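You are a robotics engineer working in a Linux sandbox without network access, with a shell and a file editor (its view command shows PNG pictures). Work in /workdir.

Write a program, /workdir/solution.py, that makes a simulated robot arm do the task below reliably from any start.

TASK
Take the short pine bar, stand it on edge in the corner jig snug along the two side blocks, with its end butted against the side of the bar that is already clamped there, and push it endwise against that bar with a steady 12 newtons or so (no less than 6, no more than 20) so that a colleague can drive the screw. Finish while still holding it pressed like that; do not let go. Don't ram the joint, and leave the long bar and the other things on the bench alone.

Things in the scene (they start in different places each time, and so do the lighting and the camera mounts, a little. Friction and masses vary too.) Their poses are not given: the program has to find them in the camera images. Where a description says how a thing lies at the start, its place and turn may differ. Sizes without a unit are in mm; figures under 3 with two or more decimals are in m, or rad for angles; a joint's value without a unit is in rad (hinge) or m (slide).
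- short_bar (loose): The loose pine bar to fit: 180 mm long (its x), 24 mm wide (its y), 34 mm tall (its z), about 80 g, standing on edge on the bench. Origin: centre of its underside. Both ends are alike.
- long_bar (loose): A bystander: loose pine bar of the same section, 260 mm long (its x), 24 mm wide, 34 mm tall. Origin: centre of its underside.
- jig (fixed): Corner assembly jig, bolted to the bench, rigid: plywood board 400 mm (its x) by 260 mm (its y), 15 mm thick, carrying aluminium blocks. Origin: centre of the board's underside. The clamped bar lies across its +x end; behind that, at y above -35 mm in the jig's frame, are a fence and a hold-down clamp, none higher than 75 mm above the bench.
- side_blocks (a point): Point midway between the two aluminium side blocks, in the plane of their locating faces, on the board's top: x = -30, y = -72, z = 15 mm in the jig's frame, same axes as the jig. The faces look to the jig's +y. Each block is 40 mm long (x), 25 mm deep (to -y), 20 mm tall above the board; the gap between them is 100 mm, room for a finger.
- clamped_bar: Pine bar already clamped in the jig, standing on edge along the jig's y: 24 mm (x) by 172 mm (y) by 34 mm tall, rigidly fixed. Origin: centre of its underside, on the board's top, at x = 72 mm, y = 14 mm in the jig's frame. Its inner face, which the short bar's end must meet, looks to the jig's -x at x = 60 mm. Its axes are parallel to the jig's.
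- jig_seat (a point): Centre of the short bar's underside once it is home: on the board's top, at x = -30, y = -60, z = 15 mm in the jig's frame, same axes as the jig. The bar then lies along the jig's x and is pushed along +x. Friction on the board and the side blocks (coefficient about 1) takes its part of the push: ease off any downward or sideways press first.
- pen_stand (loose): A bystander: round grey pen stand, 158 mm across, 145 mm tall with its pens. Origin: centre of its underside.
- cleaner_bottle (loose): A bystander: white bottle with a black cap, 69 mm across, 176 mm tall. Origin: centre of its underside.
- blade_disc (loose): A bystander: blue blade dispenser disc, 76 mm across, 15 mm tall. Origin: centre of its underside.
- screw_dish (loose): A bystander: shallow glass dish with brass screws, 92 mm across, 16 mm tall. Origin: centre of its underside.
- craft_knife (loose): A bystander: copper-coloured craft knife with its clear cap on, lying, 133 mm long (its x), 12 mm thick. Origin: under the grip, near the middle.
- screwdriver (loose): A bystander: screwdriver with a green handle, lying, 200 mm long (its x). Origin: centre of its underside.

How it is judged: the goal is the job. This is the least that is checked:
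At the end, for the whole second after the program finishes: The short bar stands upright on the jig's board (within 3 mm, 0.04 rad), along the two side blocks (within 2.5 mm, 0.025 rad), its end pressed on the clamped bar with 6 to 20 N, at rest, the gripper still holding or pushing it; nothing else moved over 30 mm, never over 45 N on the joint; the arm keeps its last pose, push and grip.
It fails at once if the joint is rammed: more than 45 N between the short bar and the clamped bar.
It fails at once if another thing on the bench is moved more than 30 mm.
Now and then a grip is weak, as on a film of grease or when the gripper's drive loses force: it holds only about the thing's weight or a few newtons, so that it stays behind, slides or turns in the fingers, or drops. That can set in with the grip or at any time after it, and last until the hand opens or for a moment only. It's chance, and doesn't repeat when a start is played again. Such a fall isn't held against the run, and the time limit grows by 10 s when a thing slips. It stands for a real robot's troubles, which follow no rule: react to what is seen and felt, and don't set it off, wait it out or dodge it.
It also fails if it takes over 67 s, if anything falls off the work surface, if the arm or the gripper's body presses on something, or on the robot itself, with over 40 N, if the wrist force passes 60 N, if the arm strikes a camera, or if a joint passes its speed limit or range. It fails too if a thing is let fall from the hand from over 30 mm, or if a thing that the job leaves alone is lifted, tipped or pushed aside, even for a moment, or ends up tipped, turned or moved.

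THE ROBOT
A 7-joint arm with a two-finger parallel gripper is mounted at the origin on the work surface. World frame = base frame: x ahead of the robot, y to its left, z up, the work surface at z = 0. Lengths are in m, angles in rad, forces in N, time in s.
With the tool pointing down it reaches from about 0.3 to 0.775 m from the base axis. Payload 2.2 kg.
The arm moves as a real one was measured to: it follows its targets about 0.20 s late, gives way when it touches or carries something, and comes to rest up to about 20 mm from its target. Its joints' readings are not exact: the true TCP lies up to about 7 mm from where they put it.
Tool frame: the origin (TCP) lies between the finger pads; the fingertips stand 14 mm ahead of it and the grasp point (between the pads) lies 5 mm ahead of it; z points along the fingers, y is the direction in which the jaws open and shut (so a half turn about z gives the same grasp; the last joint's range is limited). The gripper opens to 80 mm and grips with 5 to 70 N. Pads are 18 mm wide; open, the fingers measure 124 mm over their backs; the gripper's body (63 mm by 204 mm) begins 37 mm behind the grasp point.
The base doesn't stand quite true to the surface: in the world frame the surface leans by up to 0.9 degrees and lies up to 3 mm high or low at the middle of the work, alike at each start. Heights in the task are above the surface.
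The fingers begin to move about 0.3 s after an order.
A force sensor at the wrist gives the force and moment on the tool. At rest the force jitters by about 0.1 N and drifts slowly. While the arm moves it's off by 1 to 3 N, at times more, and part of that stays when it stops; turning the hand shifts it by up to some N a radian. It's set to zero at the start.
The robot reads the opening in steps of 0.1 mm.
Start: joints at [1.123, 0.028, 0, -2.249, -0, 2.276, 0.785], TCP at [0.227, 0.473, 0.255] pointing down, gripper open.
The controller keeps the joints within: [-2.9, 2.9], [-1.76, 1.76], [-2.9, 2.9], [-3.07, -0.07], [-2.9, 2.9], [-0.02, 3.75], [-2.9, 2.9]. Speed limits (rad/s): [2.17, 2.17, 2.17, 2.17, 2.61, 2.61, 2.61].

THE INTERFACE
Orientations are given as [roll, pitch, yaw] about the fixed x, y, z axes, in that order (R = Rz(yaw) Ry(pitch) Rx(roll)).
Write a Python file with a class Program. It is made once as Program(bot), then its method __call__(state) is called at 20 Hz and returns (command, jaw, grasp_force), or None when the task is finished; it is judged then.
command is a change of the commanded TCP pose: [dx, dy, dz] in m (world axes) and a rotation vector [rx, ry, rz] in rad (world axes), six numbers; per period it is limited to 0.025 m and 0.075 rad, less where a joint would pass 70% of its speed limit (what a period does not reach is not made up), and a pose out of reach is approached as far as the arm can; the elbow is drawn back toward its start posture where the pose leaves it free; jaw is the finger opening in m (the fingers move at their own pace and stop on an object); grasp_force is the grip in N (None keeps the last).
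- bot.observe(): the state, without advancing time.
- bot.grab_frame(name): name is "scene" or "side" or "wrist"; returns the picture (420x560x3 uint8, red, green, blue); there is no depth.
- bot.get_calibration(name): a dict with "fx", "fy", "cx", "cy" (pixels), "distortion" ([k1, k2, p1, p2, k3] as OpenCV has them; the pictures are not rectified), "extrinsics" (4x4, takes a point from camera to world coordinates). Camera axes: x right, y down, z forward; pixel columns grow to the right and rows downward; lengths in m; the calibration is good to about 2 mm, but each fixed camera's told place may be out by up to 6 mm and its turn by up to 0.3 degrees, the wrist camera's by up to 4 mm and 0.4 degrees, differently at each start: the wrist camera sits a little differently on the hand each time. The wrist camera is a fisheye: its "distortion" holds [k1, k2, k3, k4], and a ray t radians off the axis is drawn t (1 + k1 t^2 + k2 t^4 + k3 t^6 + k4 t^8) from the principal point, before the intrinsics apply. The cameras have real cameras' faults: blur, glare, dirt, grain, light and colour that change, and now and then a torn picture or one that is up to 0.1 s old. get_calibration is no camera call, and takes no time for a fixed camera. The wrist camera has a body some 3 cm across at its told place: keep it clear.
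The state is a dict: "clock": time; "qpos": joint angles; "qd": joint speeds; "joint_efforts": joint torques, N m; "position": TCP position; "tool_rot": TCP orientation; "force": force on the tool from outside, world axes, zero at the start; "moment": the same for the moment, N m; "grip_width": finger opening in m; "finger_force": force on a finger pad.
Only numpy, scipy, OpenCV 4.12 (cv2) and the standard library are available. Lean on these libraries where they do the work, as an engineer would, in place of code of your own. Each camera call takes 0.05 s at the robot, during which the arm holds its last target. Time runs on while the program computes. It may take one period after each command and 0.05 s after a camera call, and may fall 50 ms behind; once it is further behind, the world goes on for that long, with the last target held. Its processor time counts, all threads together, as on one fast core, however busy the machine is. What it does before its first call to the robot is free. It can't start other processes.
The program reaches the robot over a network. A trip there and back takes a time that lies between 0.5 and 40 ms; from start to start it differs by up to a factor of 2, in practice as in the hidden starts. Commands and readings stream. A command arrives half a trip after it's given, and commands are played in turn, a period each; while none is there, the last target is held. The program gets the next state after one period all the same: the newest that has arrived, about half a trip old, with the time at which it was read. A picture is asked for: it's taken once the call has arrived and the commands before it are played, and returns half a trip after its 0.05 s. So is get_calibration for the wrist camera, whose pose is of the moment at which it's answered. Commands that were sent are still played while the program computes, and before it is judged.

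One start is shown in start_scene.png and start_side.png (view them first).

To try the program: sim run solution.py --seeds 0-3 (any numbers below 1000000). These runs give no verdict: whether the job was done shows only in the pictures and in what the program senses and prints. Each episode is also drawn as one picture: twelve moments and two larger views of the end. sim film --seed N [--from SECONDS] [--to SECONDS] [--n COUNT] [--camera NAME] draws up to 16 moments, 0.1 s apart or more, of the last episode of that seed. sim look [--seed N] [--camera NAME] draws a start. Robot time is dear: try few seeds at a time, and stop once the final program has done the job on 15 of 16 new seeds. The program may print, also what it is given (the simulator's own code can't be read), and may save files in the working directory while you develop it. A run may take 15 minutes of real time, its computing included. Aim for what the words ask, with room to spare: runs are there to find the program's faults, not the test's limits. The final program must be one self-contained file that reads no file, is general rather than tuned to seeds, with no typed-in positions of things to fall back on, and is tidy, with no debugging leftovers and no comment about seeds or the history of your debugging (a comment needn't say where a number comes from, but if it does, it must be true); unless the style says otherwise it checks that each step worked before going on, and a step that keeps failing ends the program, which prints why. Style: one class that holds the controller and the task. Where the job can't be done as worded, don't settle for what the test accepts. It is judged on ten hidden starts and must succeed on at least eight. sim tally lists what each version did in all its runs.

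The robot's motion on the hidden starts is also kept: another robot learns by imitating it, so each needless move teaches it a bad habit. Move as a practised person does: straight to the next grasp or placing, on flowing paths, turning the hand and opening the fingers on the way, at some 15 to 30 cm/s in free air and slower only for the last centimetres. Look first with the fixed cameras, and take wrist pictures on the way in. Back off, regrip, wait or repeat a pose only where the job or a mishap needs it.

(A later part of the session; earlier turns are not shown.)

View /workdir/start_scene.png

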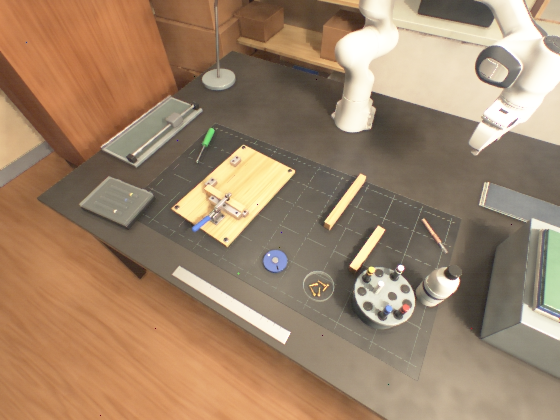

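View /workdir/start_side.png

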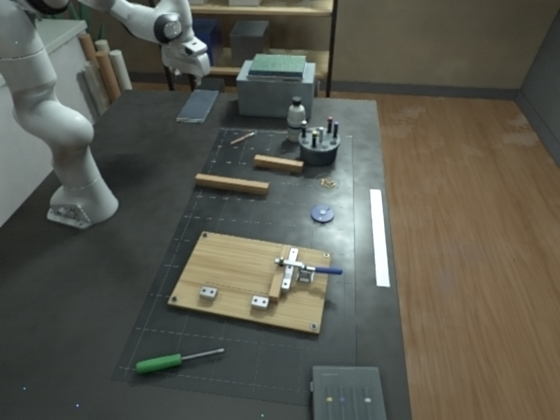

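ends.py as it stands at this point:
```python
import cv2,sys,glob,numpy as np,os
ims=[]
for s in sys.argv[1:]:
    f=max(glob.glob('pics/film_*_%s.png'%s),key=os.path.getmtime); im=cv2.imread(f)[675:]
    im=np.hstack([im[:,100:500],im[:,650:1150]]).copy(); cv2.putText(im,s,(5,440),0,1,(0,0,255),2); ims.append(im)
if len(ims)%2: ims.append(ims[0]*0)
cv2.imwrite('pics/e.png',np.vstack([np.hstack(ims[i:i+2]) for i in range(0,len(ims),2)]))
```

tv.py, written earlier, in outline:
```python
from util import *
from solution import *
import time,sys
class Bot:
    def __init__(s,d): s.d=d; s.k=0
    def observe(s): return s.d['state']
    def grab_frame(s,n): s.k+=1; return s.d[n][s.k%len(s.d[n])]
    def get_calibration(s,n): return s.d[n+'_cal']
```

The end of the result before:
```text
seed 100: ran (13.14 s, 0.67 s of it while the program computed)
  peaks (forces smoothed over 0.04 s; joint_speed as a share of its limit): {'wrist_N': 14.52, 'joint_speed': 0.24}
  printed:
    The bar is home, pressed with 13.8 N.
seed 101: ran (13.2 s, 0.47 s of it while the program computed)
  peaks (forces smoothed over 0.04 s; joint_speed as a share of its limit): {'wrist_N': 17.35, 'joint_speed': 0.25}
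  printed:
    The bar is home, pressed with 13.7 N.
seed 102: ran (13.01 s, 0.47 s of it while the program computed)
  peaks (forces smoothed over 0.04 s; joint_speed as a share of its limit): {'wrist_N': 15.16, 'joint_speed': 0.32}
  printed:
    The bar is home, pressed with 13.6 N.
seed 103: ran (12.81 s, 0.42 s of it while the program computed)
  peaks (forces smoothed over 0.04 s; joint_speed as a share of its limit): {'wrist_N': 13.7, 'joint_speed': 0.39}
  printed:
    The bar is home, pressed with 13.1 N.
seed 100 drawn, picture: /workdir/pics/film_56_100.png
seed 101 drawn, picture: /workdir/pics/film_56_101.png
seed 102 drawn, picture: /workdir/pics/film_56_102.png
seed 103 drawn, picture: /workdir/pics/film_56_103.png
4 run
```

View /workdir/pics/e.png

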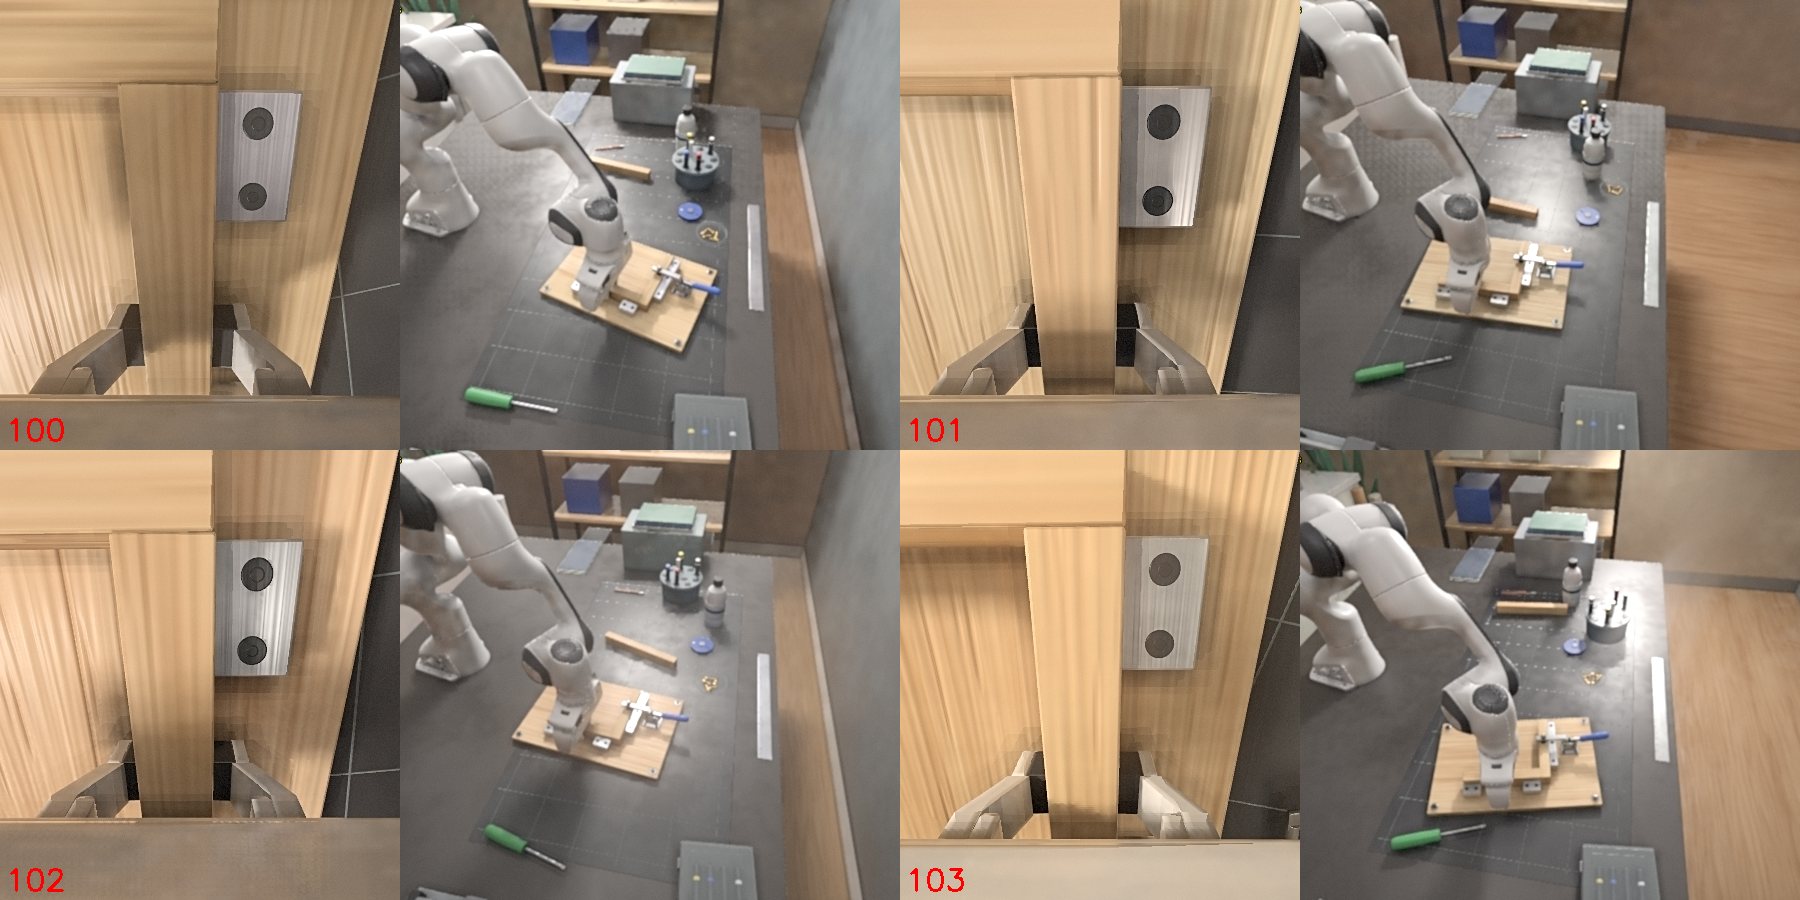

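```bash
cd /workdir && sim run solution.py --seeds 104-109 | grep -v -E "printed|drawn" | sed 's/(forces.*limit)//'; python3 ends.py 104 105 106 107 108 109
```

View /workdir/pics/e.png

```text
seed 104: ran (12.88 s, 0.45 s of it while the program computed)
  peaks : {'wrist_N': 16.81, 'joint_speed': 0.39}
    The bar is home, pressed with 12.9 N.
seed 105: ran (17.67 s, 0.85 s of it while the program computed)
  peaks : {'wrist_N': 15.39, 'joint_speed': 0.44}
    At 4.9 s: the bar has slipped out of the hand.
    The bar is home, pressed with 12.9 N.
seed 106: ran (13.92 s, 0.44 s of it while the program computed)
  peaks : {'wrist_N': 14.98, 'joint_speed': 0.25}
    The bar is home, pressed with 14.0 N.
seed 107: ran (13.33 s, 0.46 s of it while the program computed)
  peaks : {'wrist_N': 14.68, 'joint_speed': 0.36}
    The bar is home, pressed with 14.5 N.
seed 108: ran (20.52 s, 2.32 s of it while the program computed)
  peaks : {'wrist_N': 15.08, 'joint_speed': 0.31}
    At 3.4 s: the hand has run into something.
    At 7.4 s: the hand has run into something.
    At 11.3 s: the hand has run into something.
    At 15.3 s: the hand has run into something.
    At 19.2 s: the hand has run into something.
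    Stopped: the bar is not home after 5 attempts
seed 109: ran (13.28 s, 0.46 s of it while the program computed)
  peaks : {'wrist_N': 14.25, 'joint_speed': 0.35}
    The bar is home, pressed with 12.6 N.
6 run
```

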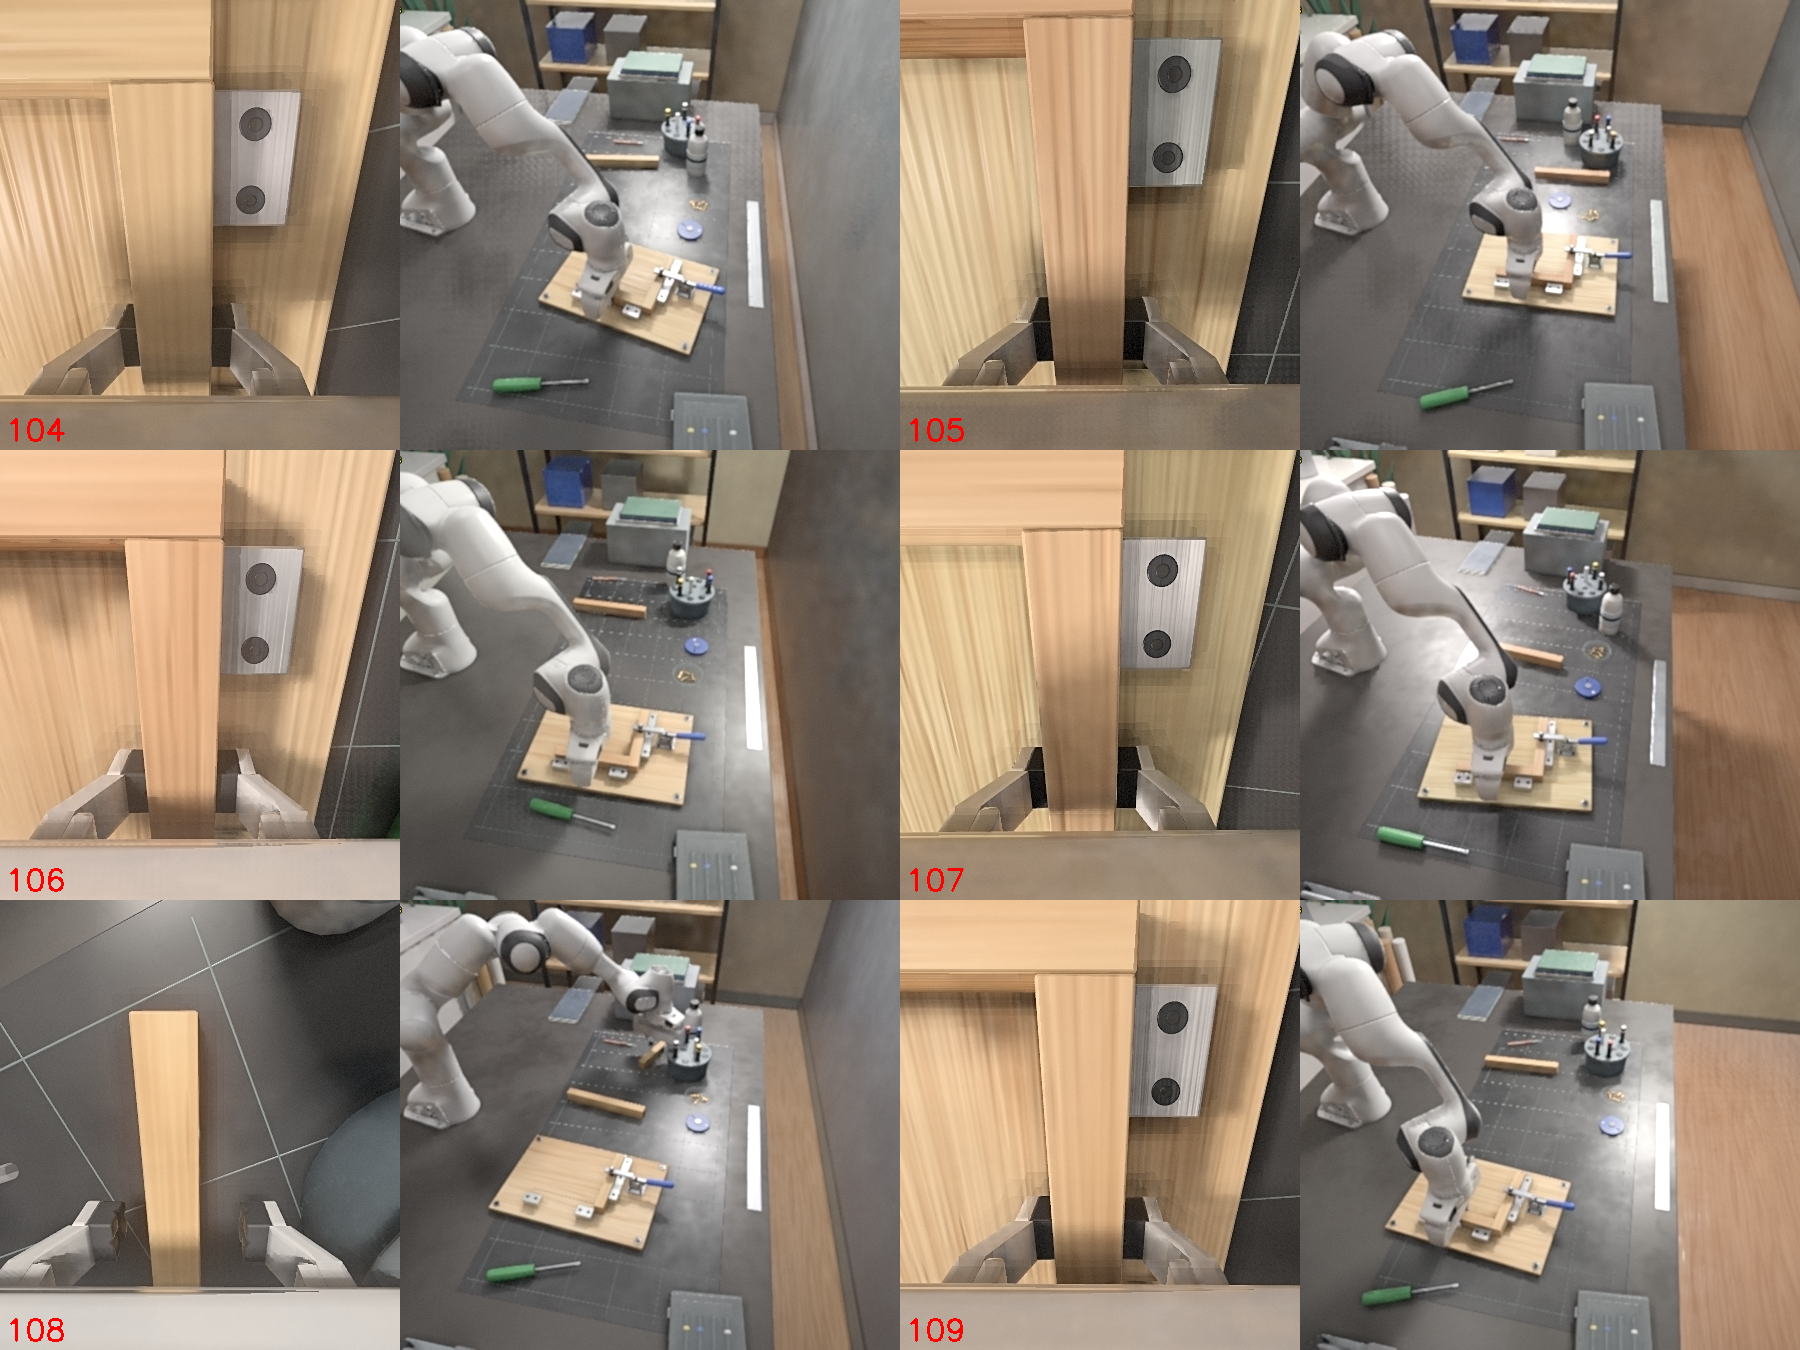

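```bash
cd /workdir && sim tally | tail -1; sim look --seed 108 --camera scene; sim film --seed 108 --from 2.6 --to 3.7 --n 6 --camera side; cat grab.py util.py; ls pics | tail -5
```

```text
version 19, solution.py as it stands: 10 runs, on seeds 100-109; peak wrist force 17 N, highest fall 5 mm, largest shift of a thing to be left alone 9 mm
picture: /workdir/pics/look_2.png
picture: /workdir/pics/part_1_108.png
import numpy as np, cv2, pickle, time, os
class Program:
    def __init__(s, bot):
        s.bot=bot
    def __call__(s, st):
        d={'state':st}
        for n in ('scene','side','wrist'):
            d[n]=[s.bot.grab_frame(n) for _ in range(2)]; d[n+'_cal']=s.bot.get_calibration(n)
        f='/workdir/data/g%d.pkl'%(os.getpid())
        pickle.dump(d,open(f,'wb'))
        print('FILE',f)
        return None
import pickle,cv2,numpy as np
def load(i): return pickle.load(open('data/s%d.pkl'%i,'rb'))
def proj(cal,P):
    E=cal['extrinsics']; c=(P-E[:3,3])@E[:3,:3]; x=c[...,:2]/c[...,2:]; r2=(x**2).sum(-1,keepdims=True); d=cal['distortion']
    if len(d)==4:
        r=np.sqrt(r2)+1e-12; t=np.arctan(r); x=x*t*(1+d[0]*t*t)/r
    else: x=x*(1+d[0]*r2+d[1]*r2*r2)
    return x*[cal['fx'],cal['fy']]+[cal['cx'],cal['cy']]
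def top(im,cal,z,x=(0.2,0.9),y=(-0.55,0.65),res=0.002):
    X,Y=np.meshgrid(np.arange(*x,res),np.arange(*y,res),indexing='ij')
    uv=proj(cal,np.stack([X,Y,X*0+z],-1)).astype(np.float32)
    return cv2.remap(im,uv,None,cv2.INTER_CUBIC)
t2.png
w.png
w13.png
w5.png
x.png
```

View /workdir/pics/look_2.png

View /workdir/pics/part_1_108.png

```bash
cd /workdir && sim run grab.py --seeds 108 | tee log.txt | grep FILE; mv $(grep -o '/workdir/data/g[0-9]*.pkl' log.txt) data/s108.pkl; python3 -c "
from tv import *
d=load(108); P=Program(Bot(d)); P.survey(); print(P.tall_things, P.bar)
print('stand in bar frame',P.apply(np.linalg.inv(P.bar),[*P.tall_things[0][0],0]))
bar,off,route=P.plan_pick(); print(off,P.clearance(route,P.undersides([HAND_BODY,HAND_CAMERA,*P.fingers(OPENING)],1)).min())
for i in range(16):
    P=Program(Bot(load(i))); P.survey(); print(i,[P.apply(np.linalg.inv(P.bar),[*t[0],0])[:2].round(3) for t in P.tall_things])
ims=[]
for n in ('scene','side'):
    ims.append(cv2.resize(d[n][0][130:330,330:530] if n=='scene' else d[n][0][40:240,220:420],None,fx=4,fy=4,interpolation=cv2.INTER_CUBIC))
cv2.imwrite('pics/x.png',np.hstack(ims)[...,::-1])
"
```

View /workdir/pics/x.png

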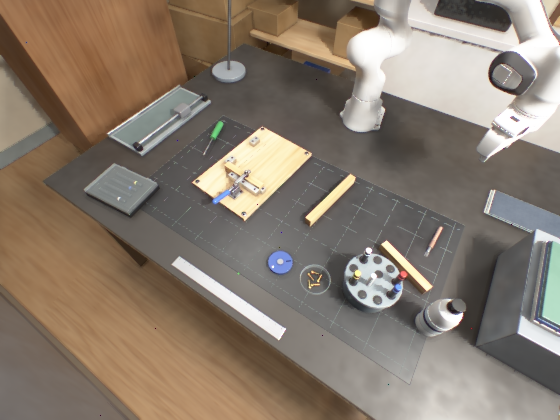

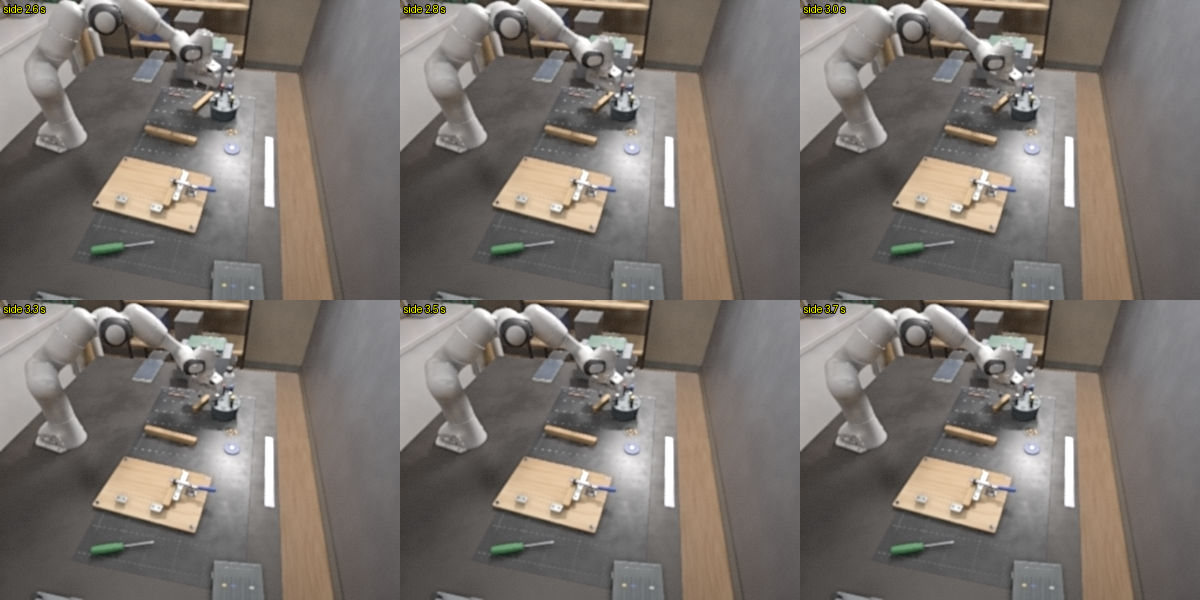

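```text
    FILE /workdir/data/g10373.pkl
[(array([0.684, 0.34 ]), 0.079, 0.145), (array([0.236, 0.564]), 0.0345, 0.176)] [[ 0.39335931 -0.91936525  0.00599952  0.56851909]
 [ 0.91912951  0.39339548  0.02099833  0.40832884]
 [-0.02166532 -0.00274555  0.99976151  0.021     ]
 [ 0.          0.          0.          1.        ]]
stand in bar frame [-0.01692258 -0.13299174 -0.02173695]
0.005 0.0
0 [array([-0.045,  0.185]), array([0.114, 0.283])]
1 [array([0.283, 0.076]), array([ 0.339, -0.11 ])]
2 [array([ 0.158, -0.303]), array([ 0.234, -0.142])]
3 [array([-0.07 ,  0.201]), array([-0.269,  0.144])]
4 [array([ 0.228, -0.231]), array([ 0.323, -0.038])]
5 [array([ 0.37 , -0.041]), array([ 0.265, -0.171])]
6 [array([0.174, 0.176]), array([0.2  , 0.341])]
7 [array([0.354, 0.055]), array([ 0.343, -0.111])]
8 [array([0.085, 0.302]), array([-0.081,  0.36 ])]
9 [array([ 0.382, -0.02 ]), array([ 0.298, -0.158])]
10 [array([0.248, 0.041]), array([ 0.213, -0.14 ])]
11 [array([-0.1  ,  0.164]), array([-0.253,  0.232])]
12 [array([ 0.136, -0.133]), array([0.119, 0.11 ])]
13 [array([ 0.209, -0.173]), array([ 0.307, -0.003])]
14 [array([ 0.296, -0.032]), array([0.42 , 0.069])]
15 [array([ 0.495, -0.121]), array([ 0.36 , -0.244])]
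```

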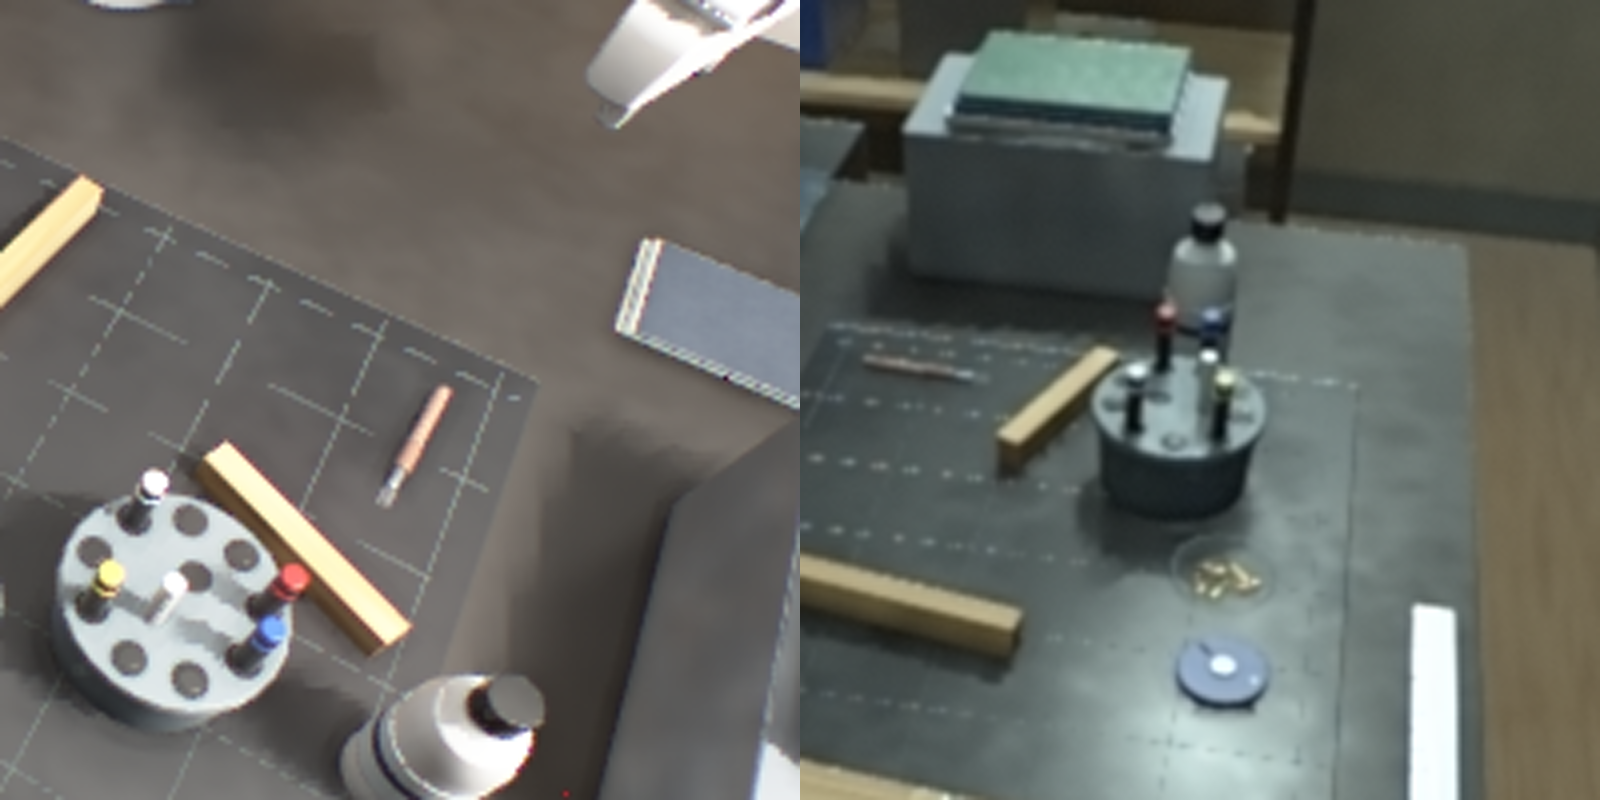

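```bash
cd /workdir && mkdir -p looks && python3 -c "
from util import *
np.set_printoptions(precision=3,suppress=True)
from scipy.spatial.transform import Rotation as R
for n in ('scene','side'):
    E=np.array([load(i)[n+'_cal']['extrinsics'] for i in range(16)]); print(n,E[:,:3,3].mean(0),E[:,:3,3].std(0),R.from_matrix(E[:,:3,:3]@E[0,:3,:3].T).as_rotvec().std(0),np.std([load(i)[n+'_cal']['fx'] for i in range(16)]))
"; time (for s in $(seq 200 279); do f=$(sim look --seed $s --camera scene | awk '{print $2}'); mv $f looks/scene_$s.png; done); sim tally | tail -2
```

```bash
cd /workdir && cat > bv.py <<'P'
from tv import *
rows=[[],[]]
pos={}
for i in list(range(16))+[108]:
    d=load(i)
    rows[0].append(cv2.resize(d['scene'][0][225:365,340:480],None,fx=2,fy=2,interpolation=cv2.INTER_CUBIC))
    rows[1].append(cv2.resize(d['side'][0][70:210,250:390],None,fx=2,fy=2,interpolation=cv2.INTER_CUBIC))
for r in rows: r.append(r[0]*0)
cv2.imwrite('pics/x.png',np.vstack([np.hstack(r[k*6:k*6+6]) for k in range(3) for r in rows])[...,::-1])
P
python3 bv.py
```

View /workdir/pics/x.png

```text
scene [1.08  0.276 0.866] [0.011 0.012 0.012] [0.015 0.013 0.027] 0.0
side [ 0.756 -0.793  0.875] [0.013 0.01  0.013] [0.01  0.013 0.026] 0.0
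version 18, dev.py: 3 runs, on seeds 20-22; peak wrist force 24 N, highest fall 74 mm, largest shift of a thing to be left alone 0 mm
version 19, solution.py as it stands: 10 runs, on seeds 100-109; peak wrist force 17 N, highest fall 5 mm, largest shift of a thing to be left alone 9 mm

real	4m34.856s
user	0m3.663s
sys	0m1.072s
```

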